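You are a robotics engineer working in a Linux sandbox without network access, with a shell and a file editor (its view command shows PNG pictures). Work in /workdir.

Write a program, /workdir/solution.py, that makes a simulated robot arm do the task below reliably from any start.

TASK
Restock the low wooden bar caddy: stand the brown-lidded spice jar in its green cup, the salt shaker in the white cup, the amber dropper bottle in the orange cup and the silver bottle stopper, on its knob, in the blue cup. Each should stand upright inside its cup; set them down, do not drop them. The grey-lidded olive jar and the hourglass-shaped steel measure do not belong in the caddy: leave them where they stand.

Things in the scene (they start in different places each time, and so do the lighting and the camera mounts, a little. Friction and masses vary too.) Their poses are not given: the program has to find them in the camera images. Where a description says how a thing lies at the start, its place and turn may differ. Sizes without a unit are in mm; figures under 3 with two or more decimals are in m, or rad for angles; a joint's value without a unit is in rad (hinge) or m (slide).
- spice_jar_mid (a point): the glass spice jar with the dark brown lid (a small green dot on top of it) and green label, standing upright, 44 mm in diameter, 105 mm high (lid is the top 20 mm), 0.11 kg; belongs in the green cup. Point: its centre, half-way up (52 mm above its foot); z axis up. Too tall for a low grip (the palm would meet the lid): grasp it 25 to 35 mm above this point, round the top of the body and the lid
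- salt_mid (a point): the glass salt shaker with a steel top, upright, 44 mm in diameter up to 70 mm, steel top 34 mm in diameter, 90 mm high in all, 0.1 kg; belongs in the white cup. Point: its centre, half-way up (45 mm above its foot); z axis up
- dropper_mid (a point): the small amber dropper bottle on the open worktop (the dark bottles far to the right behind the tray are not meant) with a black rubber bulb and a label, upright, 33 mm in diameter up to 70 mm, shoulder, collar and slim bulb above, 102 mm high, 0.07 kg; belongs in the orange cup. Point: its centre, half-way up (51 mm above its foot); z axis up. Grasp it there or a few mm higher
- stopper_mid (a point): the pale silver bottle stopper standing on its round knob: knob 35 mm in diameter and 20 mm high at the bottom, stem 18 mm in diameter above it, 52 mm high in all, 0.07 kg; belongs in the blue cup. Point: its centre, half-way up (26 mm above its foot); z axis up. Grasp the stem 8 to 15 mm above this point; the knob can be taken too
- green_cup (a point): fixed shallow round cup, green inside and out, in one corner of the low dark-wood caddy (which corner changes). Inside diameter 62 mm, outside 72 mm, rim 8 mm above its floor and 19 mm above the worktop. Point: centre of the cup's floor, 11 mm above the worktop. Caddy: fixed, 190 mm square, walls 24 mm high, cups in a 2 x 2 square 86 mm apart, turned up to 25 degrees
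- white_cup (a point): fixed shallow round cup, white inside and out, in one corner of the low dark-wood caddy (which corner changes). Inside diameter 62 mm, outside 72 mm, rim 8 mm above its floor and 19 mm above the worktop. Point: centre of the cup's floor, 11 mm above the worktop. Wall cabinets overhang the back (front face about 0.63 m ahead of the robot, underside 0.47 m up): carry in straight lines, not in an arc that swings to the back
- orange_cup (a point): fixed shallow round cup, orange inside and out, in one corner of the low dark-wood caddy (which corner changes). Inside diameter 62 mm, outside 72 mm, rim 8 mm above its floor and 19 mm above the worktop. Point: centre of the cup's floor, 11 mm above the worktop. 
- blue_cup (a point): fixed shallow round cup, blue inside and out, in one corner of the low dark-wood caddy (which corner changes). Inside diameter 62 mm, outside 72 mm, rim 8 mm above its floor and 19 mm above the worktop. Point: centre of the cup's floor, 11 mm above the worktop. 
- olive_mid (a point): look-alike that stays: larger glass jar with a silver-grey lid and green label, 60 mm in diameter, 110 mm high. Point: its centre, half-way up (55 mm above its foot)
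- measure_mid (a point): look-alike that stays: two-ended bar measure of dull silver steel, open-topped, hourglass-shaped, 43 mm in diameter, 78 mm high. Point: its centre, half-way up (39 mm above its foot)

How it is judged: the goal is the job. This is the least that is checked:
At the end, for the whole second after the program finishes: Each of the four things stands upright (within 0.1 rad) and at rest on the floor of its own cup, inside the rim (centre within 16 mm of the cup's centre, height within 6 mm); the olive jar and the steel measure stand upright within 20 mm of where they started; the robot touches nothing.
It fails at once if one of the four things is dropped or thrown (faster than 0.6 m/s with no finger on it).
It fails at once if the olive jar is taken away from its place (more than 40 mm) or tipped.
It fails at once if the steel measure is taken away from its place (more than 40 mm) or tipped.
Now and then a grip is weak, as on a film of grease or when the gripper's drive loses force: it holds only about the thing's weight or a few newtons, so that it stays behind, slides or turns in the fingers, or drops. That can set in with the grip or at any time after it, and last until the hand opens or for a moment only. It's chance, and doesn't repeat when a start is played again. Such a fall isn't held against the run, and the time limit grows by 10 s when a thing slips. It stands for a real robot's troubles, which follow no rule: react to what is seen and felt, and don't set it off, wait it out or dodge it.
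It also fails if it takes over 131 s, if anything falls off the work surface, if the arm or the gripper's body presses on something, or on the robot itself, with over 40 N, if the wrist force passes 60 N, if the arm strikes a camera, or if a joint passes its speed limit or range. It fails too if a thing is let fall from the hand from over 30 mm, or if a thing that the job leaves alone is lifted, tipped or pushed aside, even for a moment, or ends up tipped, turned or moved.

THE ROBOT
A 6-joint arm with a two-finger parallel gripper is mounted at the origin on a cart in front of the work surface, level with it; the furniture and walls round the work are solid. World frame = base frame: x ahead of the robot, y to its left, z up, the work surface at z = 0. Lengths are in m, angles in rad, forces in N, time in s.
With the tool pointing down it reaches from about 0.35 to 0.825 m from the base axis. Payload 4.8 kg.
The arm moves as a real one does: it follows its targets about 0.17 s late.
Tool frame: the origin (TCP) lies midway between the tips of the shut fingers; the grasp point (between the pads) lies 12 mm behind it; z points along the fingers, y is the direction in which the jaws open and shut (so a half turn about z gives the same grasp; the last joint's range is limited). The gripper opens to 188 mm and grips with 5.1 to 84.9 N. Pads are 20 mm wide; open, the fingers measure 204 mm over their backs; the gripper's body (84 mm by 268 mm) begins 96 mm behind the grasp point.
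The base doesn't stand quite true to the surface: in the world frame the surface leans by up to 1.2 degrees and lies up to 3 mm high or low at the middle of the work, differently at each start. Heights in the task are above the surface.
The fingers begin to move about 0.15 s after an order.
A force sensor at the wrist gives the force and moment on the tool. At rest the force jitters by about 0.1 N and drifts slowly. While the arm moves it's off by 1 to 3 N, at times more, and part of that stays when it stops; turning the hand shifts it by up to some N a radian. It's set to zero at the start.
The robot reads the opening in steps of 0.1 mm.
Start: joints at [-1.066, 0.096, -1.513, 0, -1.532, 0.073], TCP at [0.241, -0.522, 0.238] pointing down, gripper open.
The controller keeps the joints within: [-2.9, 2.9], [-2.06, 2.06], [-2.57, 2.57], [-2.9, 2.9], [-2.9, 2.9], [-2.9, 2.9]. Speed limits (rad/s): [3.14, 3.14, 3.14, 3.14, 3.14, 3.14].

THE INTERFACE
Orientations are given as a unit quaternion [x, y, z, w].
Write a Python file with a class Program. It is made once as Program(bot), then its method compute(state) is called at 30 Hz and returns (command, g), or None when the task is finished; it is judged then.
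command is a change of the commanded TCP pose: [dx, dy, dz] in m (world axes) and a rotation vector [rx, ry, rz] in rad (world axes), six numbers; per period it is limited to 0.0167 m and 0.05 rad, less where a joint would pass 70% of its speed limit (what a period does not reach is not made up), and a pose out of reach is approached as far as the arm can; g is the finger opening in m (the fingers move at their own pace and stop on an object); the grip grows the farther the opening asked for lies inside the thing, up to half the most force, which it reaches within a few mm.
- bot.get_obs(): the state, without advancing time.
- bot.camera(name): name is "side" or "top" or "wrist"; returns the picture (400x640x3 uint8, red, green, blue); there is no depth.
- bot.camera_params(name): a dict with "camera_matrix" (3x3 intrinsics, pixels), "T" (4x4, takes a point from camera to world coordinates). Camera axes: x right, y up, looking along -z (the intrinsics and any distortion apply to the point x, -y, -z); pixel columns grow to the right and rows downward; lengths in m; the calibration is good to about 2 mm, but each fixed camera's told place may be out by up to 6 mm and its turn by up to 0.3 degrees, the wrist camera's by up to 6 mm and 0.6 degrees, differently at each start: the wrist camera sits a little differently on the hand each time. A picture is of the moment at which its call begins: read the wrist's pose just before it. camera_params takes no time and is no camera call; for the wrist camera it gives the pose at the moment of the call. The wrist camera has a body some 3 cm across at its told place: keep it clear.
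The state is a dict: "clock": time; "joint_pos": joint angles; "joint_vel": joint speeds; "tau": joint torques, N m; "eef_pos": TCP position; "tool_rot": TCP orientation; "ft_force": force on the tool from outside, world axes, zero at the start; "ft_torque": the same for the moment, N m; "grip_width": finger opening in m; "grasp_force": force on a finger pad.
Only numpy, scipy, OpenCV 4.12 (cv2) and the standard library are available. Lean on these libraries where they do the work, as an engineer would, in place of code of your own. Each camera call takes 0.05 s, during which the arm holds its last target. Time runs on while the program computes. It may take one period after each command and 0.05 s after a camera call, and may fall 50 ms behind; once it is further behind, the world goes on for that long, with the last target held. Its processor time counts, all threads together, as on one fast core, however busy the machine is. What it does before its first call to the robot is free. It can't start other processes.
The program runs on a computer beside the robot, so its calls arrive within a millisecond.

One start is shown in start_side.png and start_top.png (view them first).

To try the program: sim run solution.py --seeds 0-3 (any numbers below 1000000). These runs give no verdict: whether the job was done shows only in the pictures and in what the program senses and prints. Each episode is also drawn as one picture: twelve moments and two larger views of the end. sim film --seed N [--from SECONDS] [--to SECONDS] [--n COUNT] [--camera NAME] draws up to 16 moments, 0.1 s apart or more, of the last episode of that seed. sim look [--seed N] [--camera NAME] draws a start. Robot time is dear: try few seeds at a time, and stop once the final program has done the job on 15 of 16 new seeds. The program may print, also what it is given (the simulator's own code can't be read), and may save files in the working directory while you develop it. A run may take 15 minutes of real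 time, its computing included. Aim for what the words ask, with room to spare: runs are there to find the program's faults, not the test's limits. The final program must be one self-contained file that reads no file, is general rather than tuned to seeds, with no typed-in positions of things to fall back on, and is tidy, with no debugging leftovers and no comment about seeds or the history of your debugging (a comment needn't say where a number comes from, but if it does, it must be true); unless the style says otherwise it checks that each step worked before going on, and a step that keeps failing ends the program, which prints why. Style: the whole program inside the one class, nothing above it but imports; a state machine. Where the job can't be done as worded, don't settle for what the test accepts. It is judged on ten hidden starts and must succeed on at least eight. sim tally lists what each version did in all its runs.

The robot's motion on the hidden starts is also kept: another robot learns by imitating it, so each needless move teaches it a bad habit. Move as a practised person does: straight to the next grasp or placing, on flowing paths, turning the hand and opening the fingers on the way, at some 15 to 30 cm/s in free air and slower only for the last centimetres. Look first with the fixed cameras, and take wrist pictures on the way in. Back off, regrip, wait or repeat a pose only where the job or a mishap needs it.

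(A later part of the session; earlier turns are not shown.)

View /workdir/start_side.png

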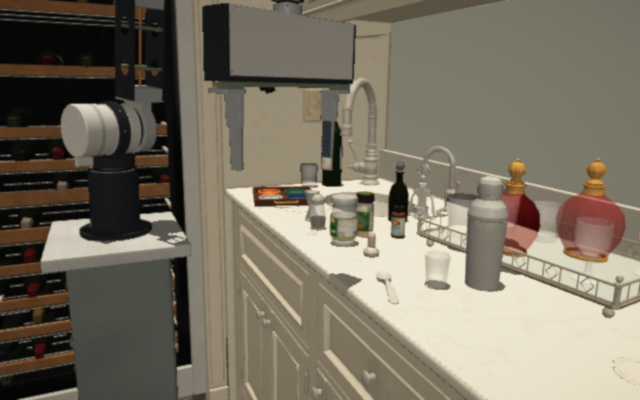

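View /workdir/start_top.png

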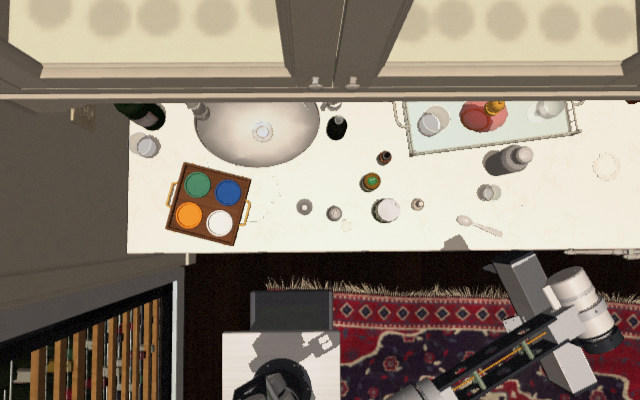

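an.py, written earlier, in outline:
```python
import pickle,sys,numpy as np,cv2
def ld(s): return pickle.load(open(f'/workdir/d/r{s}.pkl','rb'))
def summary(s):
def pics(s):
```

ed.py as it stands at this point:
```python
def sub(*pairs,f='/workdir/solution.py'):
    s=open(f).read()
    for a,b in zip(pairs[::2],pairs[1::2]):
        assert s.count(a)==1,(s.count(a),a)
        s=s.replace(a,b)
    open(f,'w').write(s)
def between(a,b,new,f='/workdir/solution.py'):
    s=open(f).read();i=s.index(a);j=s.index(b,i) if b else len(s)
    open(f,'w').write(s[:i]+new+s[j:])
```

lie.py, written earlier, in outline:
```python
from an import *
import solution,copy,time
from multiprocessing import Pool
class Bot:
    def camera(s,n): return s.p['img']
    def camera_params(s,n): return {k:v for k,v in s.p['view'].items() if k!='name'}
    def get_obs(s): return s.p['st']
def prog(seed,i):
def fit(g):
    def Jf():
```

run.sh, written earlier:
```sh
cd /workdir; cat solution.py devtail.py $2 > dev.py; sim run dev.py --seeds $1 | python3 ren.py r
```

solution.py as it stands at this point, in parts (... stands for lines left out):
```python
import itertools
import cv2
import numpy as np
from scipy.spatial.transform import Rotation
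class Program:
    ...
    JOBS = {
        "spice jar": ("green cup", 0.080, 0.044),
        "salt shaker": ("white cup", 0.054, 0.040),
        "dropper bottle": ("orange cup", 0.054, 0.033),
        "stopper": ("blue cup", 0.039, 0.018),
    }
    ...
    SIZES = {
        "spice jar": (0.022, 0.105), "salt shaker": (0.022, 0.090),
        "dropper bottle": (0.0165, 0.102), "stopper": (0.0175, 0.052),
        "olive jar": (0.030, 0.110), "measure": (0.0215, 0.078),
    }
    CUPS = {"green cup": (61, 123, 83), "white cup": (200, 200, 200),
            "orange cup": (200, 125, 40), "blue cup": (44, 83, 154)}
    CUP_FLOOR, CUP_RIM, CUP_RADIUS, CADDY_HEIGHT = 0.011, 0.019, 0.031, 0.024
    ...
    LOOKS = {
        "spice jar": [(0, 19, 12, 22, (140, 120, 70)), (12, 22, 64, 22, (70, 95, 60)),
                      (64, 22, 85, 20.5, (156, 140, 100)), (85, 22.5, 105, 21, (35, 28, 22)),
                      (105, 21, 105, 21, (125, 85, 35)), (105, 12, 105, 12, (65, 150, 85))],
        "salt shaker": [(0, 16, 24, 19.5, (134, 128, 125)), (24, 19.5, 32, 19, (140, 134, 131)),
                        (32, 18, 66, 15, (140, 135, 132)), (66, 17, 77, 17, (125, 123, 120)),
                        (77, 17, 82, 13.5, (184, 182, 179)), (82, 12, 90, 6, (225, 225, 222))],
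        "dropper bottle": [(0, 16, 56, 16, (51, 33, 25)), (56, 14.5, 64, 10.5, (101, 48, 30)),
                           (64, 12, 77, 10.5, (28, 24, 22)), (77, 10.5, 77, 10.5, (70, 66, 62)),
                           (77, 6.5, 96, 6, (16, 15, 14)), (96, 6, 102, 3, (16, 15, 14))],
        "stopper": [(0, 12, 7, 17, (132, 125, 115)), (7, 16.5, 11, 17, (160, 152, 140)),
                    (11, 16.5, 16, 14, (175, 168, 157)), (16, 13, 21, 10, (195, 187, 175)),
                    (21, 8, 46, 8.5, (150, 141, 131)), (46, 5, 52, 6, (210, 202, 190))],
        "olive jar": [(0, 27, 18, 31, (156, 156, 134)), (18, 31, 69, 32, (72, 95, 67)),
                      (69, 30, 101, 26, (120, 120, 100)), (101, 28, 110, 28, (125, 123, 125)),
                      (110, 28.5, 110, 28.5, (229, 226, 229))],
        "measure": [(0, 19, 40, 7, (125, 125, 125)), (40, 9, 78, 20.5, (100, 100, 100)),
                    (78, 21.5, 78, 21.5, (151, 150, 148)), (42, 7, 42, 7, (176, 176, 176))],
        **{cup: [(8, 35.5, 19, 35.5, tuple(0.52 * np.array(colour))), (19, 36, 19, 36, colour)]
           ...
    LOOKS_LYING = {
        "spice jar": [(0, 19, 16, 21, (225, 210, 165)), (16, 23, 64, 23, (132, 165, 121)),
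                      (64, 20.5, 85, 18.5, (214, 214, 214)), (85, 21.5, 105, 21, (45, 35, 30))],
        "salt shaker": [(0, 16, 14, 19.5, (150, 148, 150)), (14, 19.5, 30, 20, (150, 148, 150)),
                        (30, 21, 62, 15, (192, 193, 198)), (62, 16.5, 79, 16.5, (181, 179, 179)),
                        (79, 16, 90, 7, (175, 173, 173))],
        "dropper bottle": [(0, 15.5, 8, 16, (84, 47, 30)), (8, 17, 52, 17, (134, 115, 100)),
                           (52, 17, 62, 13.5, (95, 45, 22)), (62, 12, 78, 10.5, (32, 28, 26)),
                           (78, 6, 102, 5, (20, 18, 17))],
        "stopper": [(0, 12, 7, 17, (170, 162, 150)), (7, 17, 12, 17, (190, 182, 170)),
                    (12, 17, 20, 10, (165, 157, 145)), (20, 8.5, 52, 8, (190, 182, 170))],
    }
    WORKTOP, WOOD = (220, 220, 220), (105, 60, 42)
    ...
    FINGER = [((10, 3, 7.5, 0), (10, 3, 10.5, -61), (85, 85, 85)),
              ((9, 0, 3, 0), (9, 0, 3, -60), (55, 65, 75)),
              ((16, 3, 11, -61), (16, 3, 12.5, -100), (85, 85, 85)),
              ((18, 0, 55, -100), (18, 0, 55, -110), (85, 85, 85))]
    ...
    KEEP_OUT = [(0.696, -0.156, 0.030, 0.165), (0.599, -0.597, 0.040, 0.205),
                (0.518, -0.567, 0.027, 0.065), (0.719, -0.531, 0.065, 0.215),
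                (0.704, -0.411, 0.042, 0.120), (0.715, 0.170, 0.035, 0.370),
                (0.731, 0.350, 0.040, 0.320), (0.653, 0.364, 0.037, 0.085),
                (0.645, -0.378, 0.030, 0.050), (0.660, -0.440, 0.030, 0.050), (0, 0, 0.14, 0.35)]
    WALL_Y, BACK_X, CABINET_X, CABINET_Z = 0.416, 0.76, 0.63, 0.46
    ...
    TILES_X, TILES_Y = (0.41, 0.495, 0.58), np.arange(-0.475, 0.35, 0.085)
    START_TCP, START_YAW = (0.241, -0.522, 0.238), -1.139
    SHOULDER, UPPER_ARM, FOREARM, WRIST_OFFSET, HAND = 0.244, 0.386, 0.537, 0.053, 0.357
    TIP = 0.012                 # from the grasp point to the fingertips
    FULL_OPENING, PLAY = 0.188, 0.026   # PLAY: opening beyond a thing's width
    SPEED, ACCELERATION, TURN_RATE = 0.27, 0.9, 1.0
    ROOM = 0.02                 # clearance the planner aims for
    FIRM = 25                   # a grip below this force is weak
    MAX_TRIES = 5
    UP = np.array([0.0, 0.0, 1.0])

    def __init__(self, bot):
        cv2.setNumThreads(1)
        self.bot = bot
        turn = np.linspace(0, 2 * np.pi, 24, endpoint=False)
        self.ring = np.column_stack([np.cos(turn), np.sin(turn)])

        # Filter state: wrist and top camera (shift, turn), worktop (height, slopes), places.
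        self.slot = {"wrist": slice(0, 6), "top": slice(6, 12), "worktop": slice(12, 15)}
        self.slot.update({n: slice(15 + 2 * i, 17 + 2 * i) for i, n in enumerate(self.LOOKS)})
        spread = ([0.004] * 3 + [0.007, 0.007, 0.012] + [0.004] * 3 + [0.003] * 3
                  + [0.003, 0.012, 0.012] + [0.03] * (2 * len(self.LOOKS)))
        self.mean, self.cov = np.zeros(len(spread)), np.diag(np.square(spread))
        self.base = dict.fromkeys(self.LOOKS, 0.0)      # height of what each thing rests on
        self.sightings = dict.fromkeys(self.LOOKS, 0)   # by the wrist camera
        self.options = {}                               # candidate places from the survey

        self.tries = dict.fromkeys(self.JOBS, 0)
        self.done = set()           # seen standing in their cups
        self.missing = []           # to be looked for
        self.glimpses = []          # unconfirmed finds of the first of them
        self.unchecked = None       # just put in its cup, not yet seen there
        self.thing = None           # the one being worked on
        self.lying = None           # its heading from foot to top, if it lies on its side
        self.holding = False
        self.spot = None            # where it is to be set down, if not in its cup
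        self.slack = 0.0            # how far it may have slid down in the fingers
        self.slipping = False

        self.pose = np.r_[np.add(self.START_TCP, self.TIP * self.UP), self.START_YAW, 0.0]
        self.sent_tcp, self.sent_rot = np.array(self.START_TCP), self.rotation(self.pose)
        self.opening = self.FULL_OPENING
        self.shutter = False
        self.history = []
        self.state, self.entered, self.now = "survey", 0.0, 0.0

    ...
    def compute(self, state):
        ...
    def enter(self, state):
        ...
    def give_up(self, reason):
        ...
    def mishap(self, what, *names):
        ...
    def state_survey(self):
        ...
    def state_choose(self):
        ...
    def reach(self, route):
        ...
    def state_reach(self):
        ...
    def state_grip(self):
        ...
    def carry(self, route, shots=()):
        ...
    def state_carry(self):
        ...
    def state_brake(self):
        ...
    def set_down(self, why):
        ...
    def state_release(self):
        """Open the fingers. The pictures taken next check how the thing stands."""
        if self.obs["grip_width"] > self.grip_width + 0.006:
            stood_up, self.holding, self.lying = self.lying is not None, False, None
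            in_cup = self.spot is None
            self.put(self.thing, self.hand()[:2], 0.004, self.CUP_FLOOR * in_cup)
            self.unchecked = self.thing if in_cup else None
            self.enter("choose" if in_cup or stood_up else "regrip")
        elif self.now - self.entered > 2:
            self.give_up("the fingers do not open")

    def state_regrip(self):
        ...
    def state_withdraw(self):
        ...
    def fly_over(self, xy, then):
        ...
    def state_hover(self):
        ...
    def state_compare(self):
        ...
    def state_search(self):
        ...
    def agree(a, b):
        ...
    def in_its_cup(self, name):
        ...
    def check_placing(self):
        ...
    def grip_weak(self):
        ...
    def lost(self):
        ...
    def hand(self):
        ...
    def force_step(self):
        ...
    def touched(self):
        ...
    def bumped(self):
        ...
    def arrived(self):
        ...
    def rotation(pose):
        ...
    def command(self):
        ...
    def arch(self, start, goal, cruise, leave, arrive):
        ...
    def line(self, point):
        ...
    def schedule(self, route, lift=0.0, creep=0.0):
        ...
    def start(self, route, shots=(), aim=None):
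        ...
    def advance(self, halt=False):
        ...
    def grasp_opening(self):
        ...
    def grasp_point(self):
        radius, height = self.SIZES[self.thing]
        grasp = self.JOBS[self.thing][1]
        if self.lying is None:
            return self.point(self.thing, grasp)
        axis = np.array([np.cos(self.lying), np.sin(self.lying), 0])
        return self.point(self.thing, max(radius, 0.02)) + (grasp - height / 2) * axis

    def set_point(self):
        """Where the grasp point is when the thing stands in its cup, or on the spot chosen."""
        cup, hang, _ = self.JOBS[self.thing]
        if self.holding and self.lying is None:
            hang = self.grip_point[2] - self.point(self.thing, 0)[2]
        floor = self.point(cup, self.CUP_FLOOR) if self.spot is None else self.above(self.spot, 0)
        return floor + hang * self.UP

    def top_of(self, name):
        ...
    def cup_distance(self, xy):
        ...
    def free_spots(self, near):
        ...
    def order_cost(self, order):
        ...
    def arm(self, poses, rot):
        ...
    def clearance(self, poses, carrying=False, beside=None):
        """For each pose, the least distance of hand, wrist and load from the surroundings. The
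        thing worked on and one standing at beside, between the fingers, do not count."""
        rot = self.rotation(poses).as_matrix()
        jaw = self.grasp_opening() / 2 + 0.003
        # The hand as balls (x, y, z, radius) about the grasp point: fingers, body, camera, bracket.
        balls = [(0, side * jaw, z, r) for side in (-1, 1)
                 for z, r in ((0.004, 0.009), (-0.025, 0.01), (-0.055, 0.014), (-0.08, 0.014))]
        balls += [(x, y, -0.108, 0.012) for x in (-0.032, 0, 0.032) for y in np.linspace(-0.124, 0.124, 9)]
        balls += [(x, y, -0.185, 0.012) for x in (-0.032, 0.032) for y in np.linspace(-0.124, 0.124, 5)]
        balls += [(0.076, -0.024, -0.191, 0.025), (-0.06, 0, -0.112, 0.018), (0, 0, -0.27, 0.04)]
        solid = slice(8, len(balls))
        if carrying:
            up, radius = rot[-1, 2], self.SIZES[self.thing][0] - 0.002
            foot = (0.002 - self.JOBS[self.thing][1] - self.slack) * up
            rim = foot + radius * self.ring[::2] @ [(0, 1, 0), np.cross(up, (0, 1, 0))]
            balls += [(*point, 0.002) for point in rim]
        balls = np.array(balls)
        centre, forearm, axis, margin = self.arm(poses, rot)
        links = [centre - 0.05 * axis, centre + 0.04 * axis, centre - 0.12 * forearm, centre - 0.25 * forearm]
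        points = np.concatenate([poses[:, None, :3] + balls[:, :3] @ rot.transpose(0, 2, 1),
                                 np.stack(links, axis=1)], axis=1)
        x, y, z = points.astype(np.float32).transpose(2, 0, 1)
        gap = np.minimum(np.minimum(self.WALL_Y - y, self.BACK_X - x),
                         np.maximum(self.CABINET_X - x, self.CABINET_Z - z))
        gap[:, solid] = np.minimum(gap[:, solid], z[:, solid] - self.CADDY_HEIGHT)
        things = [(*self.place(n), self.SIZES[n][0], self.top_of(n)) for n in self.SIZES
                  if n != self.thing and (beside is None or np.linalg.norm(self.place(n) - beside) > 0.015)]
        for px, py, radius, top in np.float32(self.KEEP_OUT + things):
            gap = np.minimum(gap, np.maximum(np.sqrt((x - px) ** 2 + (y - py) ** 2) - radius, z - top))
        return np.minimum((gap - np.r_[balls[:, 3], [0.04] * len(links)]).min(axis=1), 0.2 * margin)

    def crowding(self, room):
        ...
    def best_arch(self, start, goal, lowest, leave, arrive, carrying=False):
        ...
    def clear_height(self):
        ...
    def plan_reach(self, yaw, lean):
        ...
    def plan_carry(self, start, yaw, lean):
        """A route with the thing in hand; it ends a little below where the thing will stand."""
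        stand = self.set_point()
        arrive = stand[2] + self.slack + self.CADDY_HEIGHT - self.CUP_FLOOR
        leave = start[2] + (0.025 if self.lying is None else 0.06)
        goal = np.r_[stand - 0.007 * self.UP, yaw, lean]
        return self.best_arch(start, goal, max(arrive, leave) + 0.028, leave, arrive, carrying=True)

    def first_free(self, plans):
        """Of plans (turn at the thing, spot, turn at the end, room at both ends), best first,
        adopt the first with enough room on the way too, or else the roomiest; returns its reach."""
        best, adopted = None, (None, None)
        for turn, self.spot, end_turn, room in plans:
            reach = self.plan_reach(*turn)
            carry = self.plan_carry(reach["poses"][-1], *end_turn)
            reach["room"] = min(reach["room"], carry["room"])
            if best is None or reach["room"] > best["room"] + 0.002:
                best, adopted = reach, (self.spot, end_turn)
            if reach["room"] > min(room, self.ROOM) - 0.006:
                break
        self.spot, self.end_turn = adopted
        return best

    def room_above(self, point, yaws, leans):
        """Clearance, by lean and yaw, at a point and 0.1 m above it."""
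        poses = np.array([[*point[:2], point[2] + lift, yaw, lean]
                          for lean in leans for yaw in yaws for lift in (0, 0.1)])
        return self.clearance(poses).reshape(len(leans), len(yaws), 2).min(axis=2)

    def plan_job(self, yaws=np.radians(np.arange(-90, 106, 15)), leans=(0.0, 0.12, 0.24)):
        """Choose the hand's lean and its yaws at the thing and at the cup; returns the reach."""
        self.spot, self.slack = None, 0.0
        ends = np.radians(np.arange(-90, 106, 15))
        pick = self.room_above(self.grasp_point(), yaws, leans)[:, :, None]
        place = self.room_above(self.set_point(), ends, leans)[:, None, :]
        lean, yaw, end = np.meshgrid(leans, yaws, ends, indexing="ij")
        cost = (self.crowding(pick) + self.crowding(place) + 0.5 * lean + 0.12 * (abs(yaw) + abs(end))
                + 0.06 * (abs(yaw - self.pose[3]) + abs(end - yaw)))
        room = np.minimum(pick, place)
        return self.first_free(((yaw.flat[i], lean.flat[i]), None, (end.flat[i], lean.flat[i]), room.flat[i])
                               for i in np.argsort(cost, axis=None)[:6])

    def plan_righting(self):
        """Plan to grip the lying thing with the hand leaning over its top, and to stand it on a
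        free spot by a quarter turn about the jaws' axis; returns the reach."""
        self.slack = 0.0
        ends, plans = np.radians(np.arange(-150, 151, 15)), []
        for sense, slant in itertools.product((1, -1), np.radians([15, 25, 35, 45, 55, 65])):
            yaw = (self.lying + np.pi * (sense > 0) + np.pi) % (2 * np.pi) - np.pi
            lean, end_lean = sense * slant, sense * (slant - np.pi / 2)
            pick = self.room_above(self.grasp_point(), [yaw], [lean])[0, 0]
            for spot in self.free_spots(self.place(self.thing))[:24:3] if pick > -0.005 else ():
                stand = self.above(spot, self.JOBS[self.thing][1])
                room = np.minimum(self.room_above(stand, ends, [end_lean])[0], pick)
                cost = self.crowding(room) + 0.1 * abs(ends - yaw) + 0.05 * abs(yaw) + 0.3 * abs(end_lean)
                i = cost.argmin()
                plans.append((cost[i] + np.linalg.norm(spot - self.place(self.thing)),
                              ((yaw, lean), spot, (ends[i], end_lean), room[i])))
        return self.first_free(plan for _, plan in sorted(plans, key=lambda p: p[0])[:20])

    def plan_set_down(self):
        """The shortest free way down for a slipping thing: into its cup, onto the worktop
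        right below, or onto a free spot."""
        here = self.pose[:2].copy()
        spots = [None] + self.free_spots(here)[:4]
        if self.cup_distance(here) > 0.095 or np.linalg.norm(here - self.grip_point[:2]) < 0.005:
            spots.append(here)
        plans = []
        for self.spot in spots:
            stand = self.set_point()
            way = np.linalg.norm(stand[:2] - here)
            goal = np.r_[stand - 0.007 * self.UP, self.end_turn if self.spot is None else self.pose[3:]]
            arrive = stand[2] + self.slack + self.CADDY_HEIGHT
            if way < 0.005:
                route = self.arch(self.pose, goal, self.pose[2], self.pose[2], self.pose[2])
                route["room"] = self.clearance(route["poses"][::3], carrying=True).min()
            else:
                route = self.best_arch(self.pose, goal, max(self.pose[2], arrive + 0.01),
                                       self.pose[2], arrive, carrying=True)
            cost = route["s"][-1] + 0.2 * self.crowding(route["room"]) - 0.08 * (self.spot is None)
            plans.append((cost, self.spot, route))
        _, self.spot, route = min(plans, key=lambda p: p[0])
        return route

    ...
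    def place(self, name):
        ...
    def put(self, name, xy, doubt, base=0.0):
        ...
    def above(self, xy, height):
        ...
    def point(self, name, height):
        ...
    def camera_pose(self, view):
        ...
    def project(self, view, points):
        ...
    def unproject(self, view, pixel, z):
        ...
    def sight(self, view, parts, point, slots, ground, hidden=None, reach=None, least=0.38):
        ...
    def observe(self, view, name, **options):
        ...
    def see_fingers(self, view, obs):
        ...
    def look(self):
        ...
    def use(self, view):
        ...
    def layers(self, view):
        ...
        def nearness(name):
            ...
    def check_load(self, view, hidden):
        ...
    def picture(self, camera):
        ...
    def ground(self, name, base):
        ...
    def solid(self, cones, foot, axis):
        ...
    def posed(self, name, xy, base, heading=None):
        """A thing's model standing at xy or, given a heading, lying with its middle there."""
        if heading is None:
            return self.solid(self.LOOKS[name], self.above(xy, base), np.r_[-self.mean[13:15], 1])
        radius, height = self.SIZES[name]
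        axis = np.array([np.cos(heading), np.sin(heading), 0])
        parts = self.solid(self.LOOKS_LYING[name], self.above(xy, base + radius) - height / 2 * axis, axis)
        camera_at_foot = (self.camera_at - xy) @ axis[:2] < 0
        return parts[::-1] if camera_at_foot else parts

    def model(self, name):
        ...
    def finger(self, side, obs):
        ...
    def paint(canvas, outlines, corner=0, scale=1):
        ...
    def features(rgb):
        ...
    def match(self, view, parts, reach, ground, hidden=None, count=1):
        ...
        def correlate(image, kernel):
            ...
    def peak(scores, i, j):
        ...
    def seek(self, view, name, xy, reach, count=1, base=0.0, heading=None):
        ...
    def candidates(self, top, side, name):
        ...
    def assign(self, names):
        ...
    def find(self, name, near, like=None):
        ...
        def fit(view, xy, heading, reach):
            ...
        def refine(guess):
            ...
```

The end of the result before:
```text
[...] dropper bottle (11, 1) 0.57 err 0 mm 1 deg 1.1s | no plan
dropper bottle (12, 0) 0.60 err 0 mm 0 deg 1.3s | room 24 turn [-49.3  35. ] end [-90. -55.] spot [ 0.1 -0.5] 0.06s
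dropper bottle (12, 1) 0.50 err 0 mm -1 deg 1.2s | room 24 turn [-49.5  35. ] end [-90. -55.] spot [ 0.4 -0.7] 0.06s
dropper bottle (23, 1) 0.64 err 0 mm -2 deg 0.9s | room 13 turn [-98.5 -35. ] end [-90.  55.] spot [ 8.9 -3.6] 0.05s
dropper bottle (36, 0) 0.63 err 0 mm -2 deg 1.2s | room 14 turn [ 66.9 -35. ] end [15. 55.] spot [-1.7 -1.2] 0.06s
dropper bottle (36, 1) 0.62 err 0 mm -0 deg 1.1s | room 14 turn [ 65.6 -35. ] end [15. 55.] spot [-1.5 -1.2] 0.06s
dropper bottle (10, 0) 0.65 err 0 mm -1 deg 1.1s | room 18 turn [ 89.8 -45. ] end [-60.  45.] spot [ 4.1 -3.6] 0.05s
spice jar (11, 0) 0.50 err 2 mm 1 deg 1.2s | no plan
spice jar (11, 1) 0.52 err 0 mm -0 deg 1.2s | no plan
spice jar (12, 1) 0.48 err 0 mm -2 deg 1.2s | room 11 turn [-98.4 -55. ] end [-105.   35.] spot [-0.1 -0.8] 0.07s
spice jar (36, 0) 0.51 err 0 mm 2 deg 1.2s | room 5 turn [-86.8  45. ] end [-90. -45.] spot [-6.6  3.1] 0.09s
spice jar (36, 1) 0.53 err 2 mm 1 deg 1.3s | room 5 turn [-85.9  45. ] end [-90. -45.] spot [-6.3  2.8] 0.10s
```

```bash
cd /workdir; bash run.sh 10,14,36 inj_drop.py; python3 an.py s 10 14 36 | grep -v -e brake -e grip
```

```text
seed 10: ran (30.68 s, 4.68 s of it while the program computed)
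  peaks (forces smoothed over 0.04 s; joint_speed as a share of its limit): {'wrist_N': 11.98, 'joint_speed': 0.65}
  printed:
    INJECT drop dropper bottle 4.9 [ 0.49 -0.1   0.19  0.1   0.  ]
    5.3 s: the dropper bottle is slipping; setting it down
    5.5 s: lost the dropper bottle
    6.4 s: the dropper bottle lies on its side
    INJECT drop spice jar 23.5 [ 0.53 -0.07  0.13  0.    0.  ]
    24.0 s: the spice jar is slipping; setting it down
    24.2 s: lost the spice jar
    27.9 s: the spice jar lies on its side
    27.9 s, giving up: there is no free way to move the spice jar
seed 14: ran (69.38 s, 8.93 s of it while the program computed)
  peaks (forces smoothed over 0.04 s; joint_speed as a share of its limit): {'wrist_N': 13.55, 'joint_speed': 0.7}
  printed:
    INJECT drop dropper bottle 5.2 [ 0.52 -0.07  0.19  0.    0.  ]
    5.7 s: the dropper bottle is slipping; setting it down
    5.8 s: lost the dropper bottle
    INJECT drop salt shaker 16.1 [ 0.43 -0.05  0.11  0.    0.  ]
    16.5 s: the salt shaker is slipping; setting it down
    16.7 s: lost the salt shaker
    22.8 s: the salt shaker lies on its side
    INJECT drop spice jar 42.5 [ 0.54 -0.01  0.13  0.    0.  ]
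    43.0 s: the spice jar is slipping; setting it down
    43.2 s: lost the spice jar
    46.7 s: the spice jar lies on its side
    INJECT drop stopper 65.0 [ 0.55 -0.09  0.09  0.    0.12]
    65.5 s: the stopper is slipping; setting it down
    65.6 s: lost the stopper
    67.0 s: the stopper lies on its side
    67.0 s, giving up: there is no free way to move the stopper
seed 36: ran (37.5 s, 2.72 s of it while the program computed)
  peaks (forces smoothed over 0.04 s; joint_speed as a share of its limit): {'wrist_N': 13.66, 'joint_speed': 0.45}
  printed:
    INJECT drop dropper bottle 4.8 [ 0.43 -0.09  0.17  0.    0.  ]
    5.3 s: the dropper bottle is slipping; setting it down
    5.5 s: lost the dropper bottle
    INJECT drop salt shaker 13.7 [ 0.42 -0.05  0.11  0.    0.  ]
    14.2 s: the salt shaker is slipping; setting it down
    14.3 s: lost the salt shaker
    15.5 s: the salt shaker lies on its side
    INJECT drop stopper 33.5 [ 0.56 -0.06  0.13  0.    0.24]
    33.9 s: the stopper is slipping; setting it down
    34.0 s: lost the stopper
    35.3 s: the stopper lies on its side
    35.3 s, giving up: there is no free way to move the stopper
seed 10 drawn, picture: /workdir/pics/film_82_10.png
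seed 14 drawn, picture: /workdir/pics/film_82_14.png
seed 36 drawn, picture: /workdir/pics/film_82_36.png
3 run
== seed 10 max cpu 1415 ms first 0.80
3.58 carry dropper bottle w 31.5 f 42.5 
5.33 carry dropper bottle w 32.0 f 0.0 
5.46 hover dropper bottle w 4.8 f 0.0 
6.39 search dropper bottle w 179.2 f 0.0 
7.60 reach dropper bottle w 188.0 f 0.0 
10.56 carry dropper bottle w 31.3 f 43.1 
14.99 release dropper bottle w 31.3 f 42.5 h 0.5 xy [1.2 0.9] Fmax 9.0
15.22 reach dropper bottle w 42.7 f 0.0 
18.26 carry dropper bottle w 31.4 f 42.4 
20.04 release dropper bottle w 31.4 f 42.5 h 0.6 xy [-0.4  0.9] Fmax 12.0
20.27 reach spice jar w 42.8 f 0.0 
22.91 carry spice jar w 43.3 f 42.3 
23.98 carry spice jar w 43.8 f 0.0 
24.18 hover spice jar w 3.3 f 0.0 
25.34 search spice jar w 187.6 f 0.0 
25.38 hover spice jar w 187.8 f 0.0 
27.82 search spice jar w 188.0 f 0.0 
27.85 finished spice jar w 188.0 f 0.0 
== seed 14 max cpu 1334 ms first 0.79
3.57 carry dropper bottle w 31.5 f 42.4 
5.70 carry dropper bottle w 32.0 f 0.0 
5.83 hover dropper bottle w 4.8 f 0.0 
6.80 search dropper bottle w 183.7 f 0.0 
7.99 reach dropper bottle w 188.0 f 0.0 
9.82 carry dropper bottle w 31.4 f 42.4 
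11.74 release dropper bottle w 31.4 f 42.5 h 0.3 xy [ 0.6 -1.4] Fmax 7.3
11.97 reach salt shaker w 42.8 f 0.0 
15.12 carry salt shaker w 36.3 f 42.1 
16.49 carry salt shaker w 43.0 f 0.0 
16.69 hover salt shaker w 3.5 f 0.0 
17.73 search salt shaker w 148.2 f 0.0 
17.76 hover salt shaker w 156.3 f 0.0 
20.01 search salt shaker w 188.0 f 0.0 
20.04 hover salt shaker w 188.0 f 0.0 
22.73 search salt shaker w 188.0 f 0.0 
22.76 reach salt shaker w 188.0 f 0.0 
26.79 carry salt shaker w 35.6 f 41.8 
29.82 release salt shaker w 35.6 f 42.3 h 5.8 xy [ 0.7 -0.3] Fmax 10.2
30.06 hover salt shaker w 47.1 f 0.0 
33.73 search salt shaker w 188.0 f 0.0 
33.81 reach salt shaker w 188.0 f 0.0 
36.39 carry salt shaker w 36.8 f 41.9 
38.44 release salt shaker w 36.8 f 42.3 h -0.2 xy [-0.1  2.1] Fmax 10.2
38.67 reach spice jar w 48.3 f 0.0 
41.49 carry spice jar w 43.0 f 42.5 
42.96 carry spice jar w 43.5 f 7.6 
43.16 hover spice jar w 3.2 f 1.4 
44.39 search spice jar w 187.8 f 0.0 
44.42 hover spice jar w 187.9 f 0.0 
46.65 search spice jar w 188.0 f 0.0 
46.68 reach spice jar w 188.0 f 0.0 
51.19 carry spice jar w 43.1 f 42.3 
54.09 release spice jar w 43.1 f 42.3 h 4.2 xy [0.1 1.3] Fmax 5.0
54.33 hover spice jar w 54.4 f 0.0 
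56.83 search spice jar w 188.0 f 0.0 
56.91 hover spice jar w 188.0 f 0.0 
57.23 search spice jar w 188.0 f 0.0 
57.31 reach spice jar w 188.0 f 0.0 
59.79 carry spice jar w 43.0 f 43.8 
61.36 release spice jar w 43.0 f 43.7 h -0.2 xy [0.8 0.4] Fmax 11.1
61.59 reach stopper w 54.4 f 0.0 
64.29 carry stopper w 16.2 f 42.4 
65.46 carry stopper w 28.2 f 0.0 
65.62 hover stopper w 4.8 f 0.0 
66.92 search stopper w 158.5 f 0.0 
67.82 finished stopper w 188.0 f 0.0 
== seed 36 max cpu 1389 ms first 0.82
3.49 carry dropper bottle w 31.3 f 42.4 
5.26 carry dropper bottle w 40.5 f 0.0 
5.46 hover dropper bottle w 3.3 f 0.0 
5.79 search dropper bottle w 34.5 f 0.0 
5.88 reach dropper bottle w 54.5 f 0.0 
7.42 carry dropper bottle w 31.3 f 42.5 
9.57 release dropper bottle w 31.3 f 42.4 h 0.1 xy [-1.   0.4] Fmax 12.4
9.81 reach salt shaker w 42.7 f 0.0 
13.06 carry salt shaker w 36.5 f 42.0 
14.16 carry salt shaker w 40.2 f 0.0 
14.32 hover salt shaker w 5.2 f 0.0 
15.43 search salt shaker w 148.2 f 0.0 
16.74 reach salt shaker w 188.0 f 0.0 
19.98 carry salt shaker w 35.7 f 41.8 
22.57 release salt shaker w 35.7 f 42.1 h 5.5 xy [-1.   0.1] Fmax 9.6
22.81 reach salt shaker w 47.1 f 0.0 
26.79 carry salt shaker w 37.0 f 42.0 
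28.74 release salt shaker w 37.0 f 42.5 h 0.1 xy [-0.2 -0.9] Fmax 13.6
28.98 reach stopper w 48.6 f 0.0 
32.19 carry stopper w 16.2 f 42.1 
33.89 carry stopper w 25.4 f 0.0 
34.02 hover stopper w 3.3 f 0.0 
35.29 search stopper w 184.7 f 0.0 
36.05 finished stopper w 188.0 f 0.0
```

```bash
cd /workdir; for s in 10 14 36; do cp d/r$s.pkl d/j$s.pkl; done; python3 -c "
from an import *
import solution
o=[]
for s in (10,14,36):
  L,P=ld(s);last=-9
  for p in P:
    if p['state']=='search':
      if p['t']-last>2: o.append(cv2.putText(p['img'][:300].copy(),'%d %.1f %s'%(s,p['t'],p['thing']),(5,290),0,.8,(255,255,0),2));last=p['t']
  q=solution.Program(None);q.mean=L[-1]['mean'];print(s,{n:q.place(n).round(3).tolist() for n in q.SIZES},P[-1]['lying'])
while len(o)%3:o.append(o[0]*0)
cv2.imwrite('m0.png',np.vstack([np.hstack(o[i:i+3]) for i in range(0,len(o),3)])[...,::-1])"; sim film --seed 10 --from 8 --to 18 --n 16
```

View /workdir/m0.png

```text
10 {'spice jar': [0.465, -0.064], 'salt shaker': [0.404, -0.148], 'dropper bottle': [0.567, 0.16], 'stopper': [0.424, -0.072], 'olive jar': [0.41, -0.392], 'measure': [0.544, -0.225]} 1.9543951023931951
14 {'spice jar': [0.564, 0.123], 'salt shaker': [0.455, 0.183], 'dropper bottle': [0.538, 0.203], 'stopper': [0.529, -0.0], 'olive jar': [0.434, -0.404], 'measure': [0.501, -0.268]} 1.7453292519943295
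36 {'spice jar': [0.513, -0.143], 'salt shaker': [0.436, 0.15], 'dropper bottle': [0.44, 0.237], 'stopper': [0.549, 0.062], 'olive jar': [0.464, -0.385], 'measure': [0.558, -0.072]} 1.7453292519943295
picture: /workdir/pics/part_2_10.png
```

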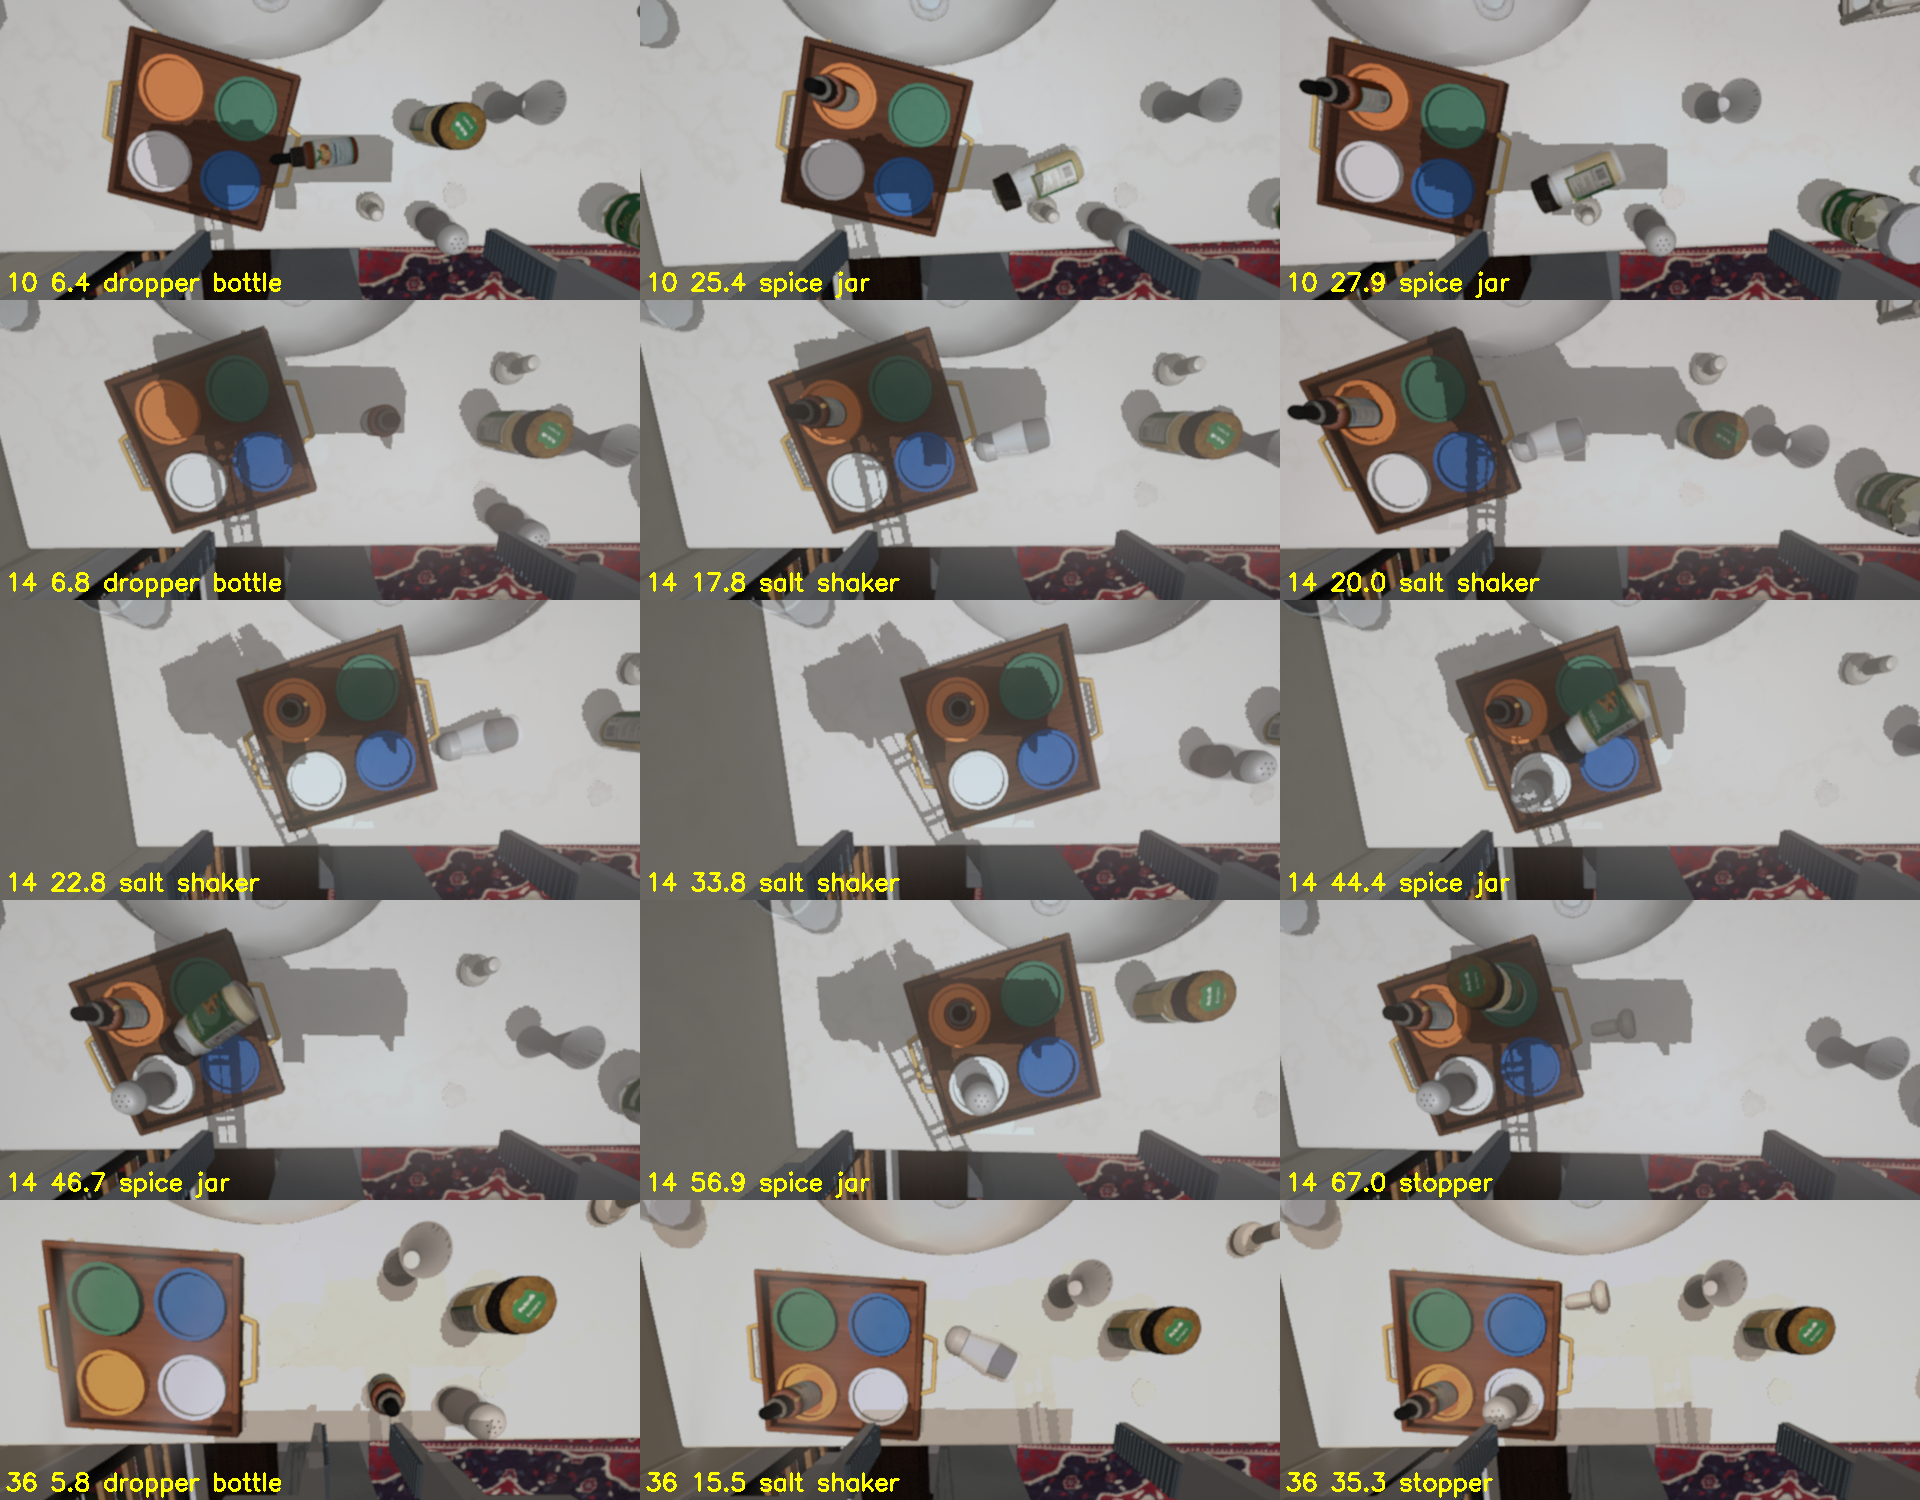

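```bash
cd /workdir; python3 - <<'E'
from ed import *
between('    def plan_righting','    def plan_set_down','''    def plan_righting(self):
        """Plan to grip the lying thing with the hand leaning over its top, and to stand it on a
        free spot by a quarter turn about the jaws' axis. If there is no room to lean, plan to
        lay it somewhere roomier first. Returns the reach."""
        def facing(heading, sense):
            return (heading + np.pi * (sense > 0) + np.pi) % (2 * np.pi) - np.pi

        self.slack = 0.0
        here, ends, plans = self.place(self.thing), np.radians(np.arange(-150, 151, 15)), []
        grasp, low = self.JOBS[self.thing][1], self.grasp_point()[2] - self.point(self.thing, 0)[2]
        spots = self.free_spots(here)[:36:3]
        for sense, slant in itertools.product((1, -1), np.radians([0, 15, 25, 35, 45, 55, 65])):
            yaw, lean = facing(self.lying, sense), sense * slant
            pick = self.room_above(self.grasp_point(), [yaw], [lean])[0, 0]
            for spot in spots if pick > -0.005 else ():
                way = np.linalg.norm(spot - here)
                if slant > 0:
                    end_lean = lean - sense * np.pi / 2
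                    room = np.minimum(self.room_above(self.above(spot, grasp), ends, [end_lean])[0], pick)
                    cost = self.crowding(room) + 0.1 * abs(ends - yaw) + 0.3 * abs(end_lean) + way
                    i = cost.argmin()
                    plans.append((cost[i], ((yaw, lean), spot, grasp, (ends[i], end_lean), room[i])))
                for heading in (-np.pi / 2, np.pi / 2) if slant < 0.3 else ():
                    then = max(self.room_above(self.above(spot, low), [facing(heading, s)], [0.7 * s])[0, 0]
                               for s in (1, -1))
                    room, end = min(pick, then), facing(heading, sense)
                    plans.append((2 + self.crowding(room) + 0.1 * abs(end - yaw) + way,
                                  ((yaw, lean), spot, low, (end, lean), room)))
        return self.first_free(plan for _, plan in sorted(plans, key=lambda p: p[0])[:30])

''')
between('    def first_free','    def room_above','''    def first_free(self, plans):
        """Adopt the first of the plans that has enough room on the way too, or else the roomiest,
        and return its reach. A plan is: yaw and lean at the thing, spot, height of the grasp
        point above the spot, yaw and lean there, room at both ends."""
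        best, adopted = None, (None, None, None)
        for turn, self.spot, self.hang, end_turn, room in plans:
            reach = self.plan_reach(*turn)
            carry = self.plan_carry(reach["poses"][-1], *end_turn)
            reach["room"] = min(reach["room"], carry["room"])
            if best is None or reach["room"] > best["room"] + 0.002:
                best, adopted = reach, (self.spot, self.hang, end_turn)
            if reach["room"] > max(min(room, self.ROOM) - 0.006, 0):
                break
        self.spot, self.hang, self.end_turn = adopted
        return best

''')
sub('''        self.spot, self.slack = None, 0.0
''','''        self.spot, self.hang, self.slack = None, self.JOBS[self.thing][1], 0.0
''','''        return self.first_free(((yaw.flat[i], lean.flat[i]), None, (end.flat[i], lean.flat[i]), room.flat[i])
                               for i in np.argsort(cost, axis=None)[:6])''','''        best = zip(*np.unravel_index(np.argsort(cost, axis=None)[:6], cost.shape))
        return self.first_free(((yaw[i], lean[i]), None, self.hang, (end[i], lean[i]), room[i]) for i in best)''',
"cup, hang, _ = self.JOBS[self.thing]","cup, hang = self.JOBS[self.thing][0], self.hang",
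'''        self.slack = 0.0            # how''','''        self.hang = 0.0             # height of the grasp point above that place
        self.end_turn = None        # the hand's yaw and lean there
        self.slack = 0.0            # how''',
'''        axis = np.array([np.cos(self.lying), np.sin(self.lying), 0])
        return self.point(self.thing, max(radius, 0.02)) + (grasp - height / 2) * axis
''','''        return self.point(self.thing, max(radius, 0.0185)) + (grasp - height / 2) * self.axis(self.lying)

    def axis(self, heading):
        """The direction from a thing's foot to its top."""
        return self.UP if heading is None else np.array([np.cos(heading), np.sin(heading), 0])
''',
'''        axis = np.array([np.cos(heading), np.sin(heading), 0])
        parts''','''        axis = self.axis(heading)
        parts''',
'''            up, radius = rot[-1, 2], self.SIZES[self.thing][0] - 0.002
            foot = (0.002 - self.JOBS[self.thing][1] - self.slack) * up
            rim = foot + radius * self.ring[::2] @ [(0, 1, 0), np.cross(up, (0, 1, 0))]
            balls += [(*point, 0.002) for point in rim]
''','''            (radius, height), up = self.SIZES[self.thing], self.axis(self.lying) @ rot[0]
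            grasp = self.JOBS[self.thing][1]
            rim = (radius - 0.002) * self.ring[::2] @ [(0, 1, 0), np.cross(up, (0, 1, 0))]
            balls += [(*(point + end * up), 0.002) for point in rim
                      for end in (0.002 - grasp - self.slack, height - grasp)]
''',
'''        gap[:, solid] = np.minimum(gap[:, solid], z[:, solid] - self.CADDY_HEIGHT)
''','''        floor = np.where(self.cup_distance(points[:, solid, :2]) < 0.11, self.CADDY_HEIGHT + 0.005, 0.008)
        gap[:, solid] = np.minimum(gap[:, solid], z[:, solid] - floor)
''',
'''            stood_up, self.holding, self.lying = self.lying is not None, False, None
            in_cup = self.spot is None
''','''            in_cup, was_lying = self.spot is None, self.lying is not None
            self.holding, self.lying = False, None
            if was_lying and self.hang < self.JOBS[self.thing][1]:
                self.missing.insert(0, self.thing)
''',"if in_cup or stood_up","if in_cup or was_lying","MAX_TRIES = 5","MAX_TRIES = 6")
E
cat > t8.py <<'E'
from lie import *
for s in (10,14,36):
    L,P=pickle.load(open(f'd/j{s}.pkl','rb'));q=solution.Program(None);q.mean=L[-1]['mean'];q.base=P[-1]['base'];q.thing=L[-1]['thing'];q.lying=P[-1]['lying'];q.pose=L[-1]['pose']
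    ro=q.plan_righting();print(s,ro and (ro['room'],np.degrees(ro['poses'][-1,3:]),np.degrees(q.end_turn),100*q.spot,q.hang))
E
python3 t8.py; python3 lie.py test | cut -c1-130
```

```text
10 None
14 (np.float64(0.029102279961109163), array([-80.,   0.]), array([-90.,   0.]), array([ 44., -13.]), np.float64(0.0185))
36 (np.float64(0.018822347849607467), array([-80.,   0.]), array([-90.,   0.]), array([48., -1.]), np.float64(0.0185))
salt shaker (3, 0) 0.38 err 139 mm 114 deg 1.3s | room 14 turn [-111.3   25. ] end [-150.  -65.] spot [0.1 1.4] 0.22s
salt shaker (3, 1) 0.49 err 1 mm 3 deg 1.2s | room 16 turn [-110.7   45. ] end [-105.  -45.] spot [-3.8  2.1] 0.21s
salt shaker (11, 0) 0.50 err 0 mm 0 deg 1.3s | room 24 turn [-115.2    0. ] end [-90.   0.] spot [-10.6  -4.1] 0.13s
salt shaker (11, 1) 0.45 err 37 mm 86 deg 1.4s | room 30 turn [-114.5    0. ] end [-90.   0.] spot [-10.5  -3.5] 0.13s
salt shaker (12, 0) 0.56 err 0 mm -0 deg 1.3s | room 23 turn [-77.  45.] end [-105.  -45.] spot [-1.9 13. ] 0.31s
salt shaker (12, 1) 0.60 err 0 mm -0 deg 1.3s | room 20 turn [-76.8  45. ] end [-105.  -45.] spot [-1.8 13.2] 0.32s
salt shaker (23, 0) 0.28 err 36 mm -79 deg 1.3s | room -9 turn [144.4 -15. ] end [75. 75.] spot [  1.  -19.3] 0.27s
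salt shaker (23, 1) 0.46 err 0 mm 1 deg 1.2s | room -8 turn [-32.8   0. ] end [-90.   0.] spot [5.1 0.3] 0.15s
salt shaker (36, 0) 0.56 err 0 mm 1 deg 1.1s | room 23 turn [ 70.9 -45. ] end [75. 45.] spot [-0.4 -0.6] 0.20s
salt shaker (36, 1) 0.62 err 0 mm 0 deg 1.2s | room 24 turn [ 70.6 -45. ] end [75. 45.] spot [-0.  -0.1] 0.21s
salt shaker (14, -1) 0.45 err 0 mm -1 deg 1.1s | room 23 turn [-127.4   25. ] end [-150.  -65.] spot [ -2.6 -13.2] 0.15s
dropper bottle (3, 0) 0.60 err 0 mm 0 deg 1.2s | room 29 turn [-109.2   35. ] end [-105.  -55.] spot [-3.2  2.4] 0.17s
dropper bottle (3, 1) 0.61 err 0 mm 1 deg 1.2s | room 29 turn [-109.7   35. ] end [-105.  -55.] spot [-3.1  2.7] 0.18s
dropper bottle (11, 0) 0.56 err 0 mm -0 deg 1.2s | no plan
dropper bottle (11, 1) 0.61 err 0 mm 1 deg 1.1s | no plan
dropper bottle (12, 0) 0.63 err 0 mm 0 deg 1.3s | room 24 turn [130.7 -35. ] end [90. 55.] spot [ 0.1 -0.5] 0.20s
dropper bottle (12, 1) 0.53 err 0 mm -1 deg 1.2s | room 23 turn [-49.5  35. ] end [-90. -55.] spot [ 0.4 -0.7] 0.20s
dropper bottle (23, 1) 0.68 err 0 mm -2 deg 0.9s | room 14 turn [-98.5 -25. ] end [ 0. 65.] spot [0.9 4.4] 0.23s
dropper bottle (36, 0) 0.65 err 0 mm -0 deg 1.2s | room 19 turn [-114.8   45. ] end [-120.  -45.] spot [-1.7 10.9] 0.21s
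dropper bottle (36, 1) 0.65 err 0 mm -0 deg 1.1s | room 23 turn [-114.4   45. ] end [-120.  -45.] spot [-1.5  6.8] 0.21s
dropper bottle (10, 0) 0.68 err 0 mm -1 deg 1.1s | room 18 turn [ 89.8 -45. ] end [-60.  45.] spot [ 4.1 -3.6] 0.10s
spice jar (11, 0) 0.53 err 2 mm 1 deg 1.3s | room 1 turn [-9.2  0. ] end [90. -0.] spot [-2.2  1.2] 0.04s
spice jar (11, 1) 0.56 err 0 mm -0 deg 1.3s | room 1 turn [-7.9  0. ] end [-90.  -0.] spot [ 1.9 -6.6] 0.03s
spice jar (12, 1) 0.52 err 0 mm -2 deg 1.2s | room 11 turn [-98.4 -55. ] end [-105.   35.] spot [-0.1 -0.8] 0.21s
spice jar (36, 0) 0.55 err 0 mm 2 deg 1.2s | room 5 turn [-86.8  35. ] end [-90. -55.] spot [-6.6  3.1] 0.26s
spice jar (36, 1) 0.55 err 2 mm 1 deg 1.3s | room 5 turn [-85.9  35. ] end [-90. -55.] spot [-6.4  2.8] 0.26s
```

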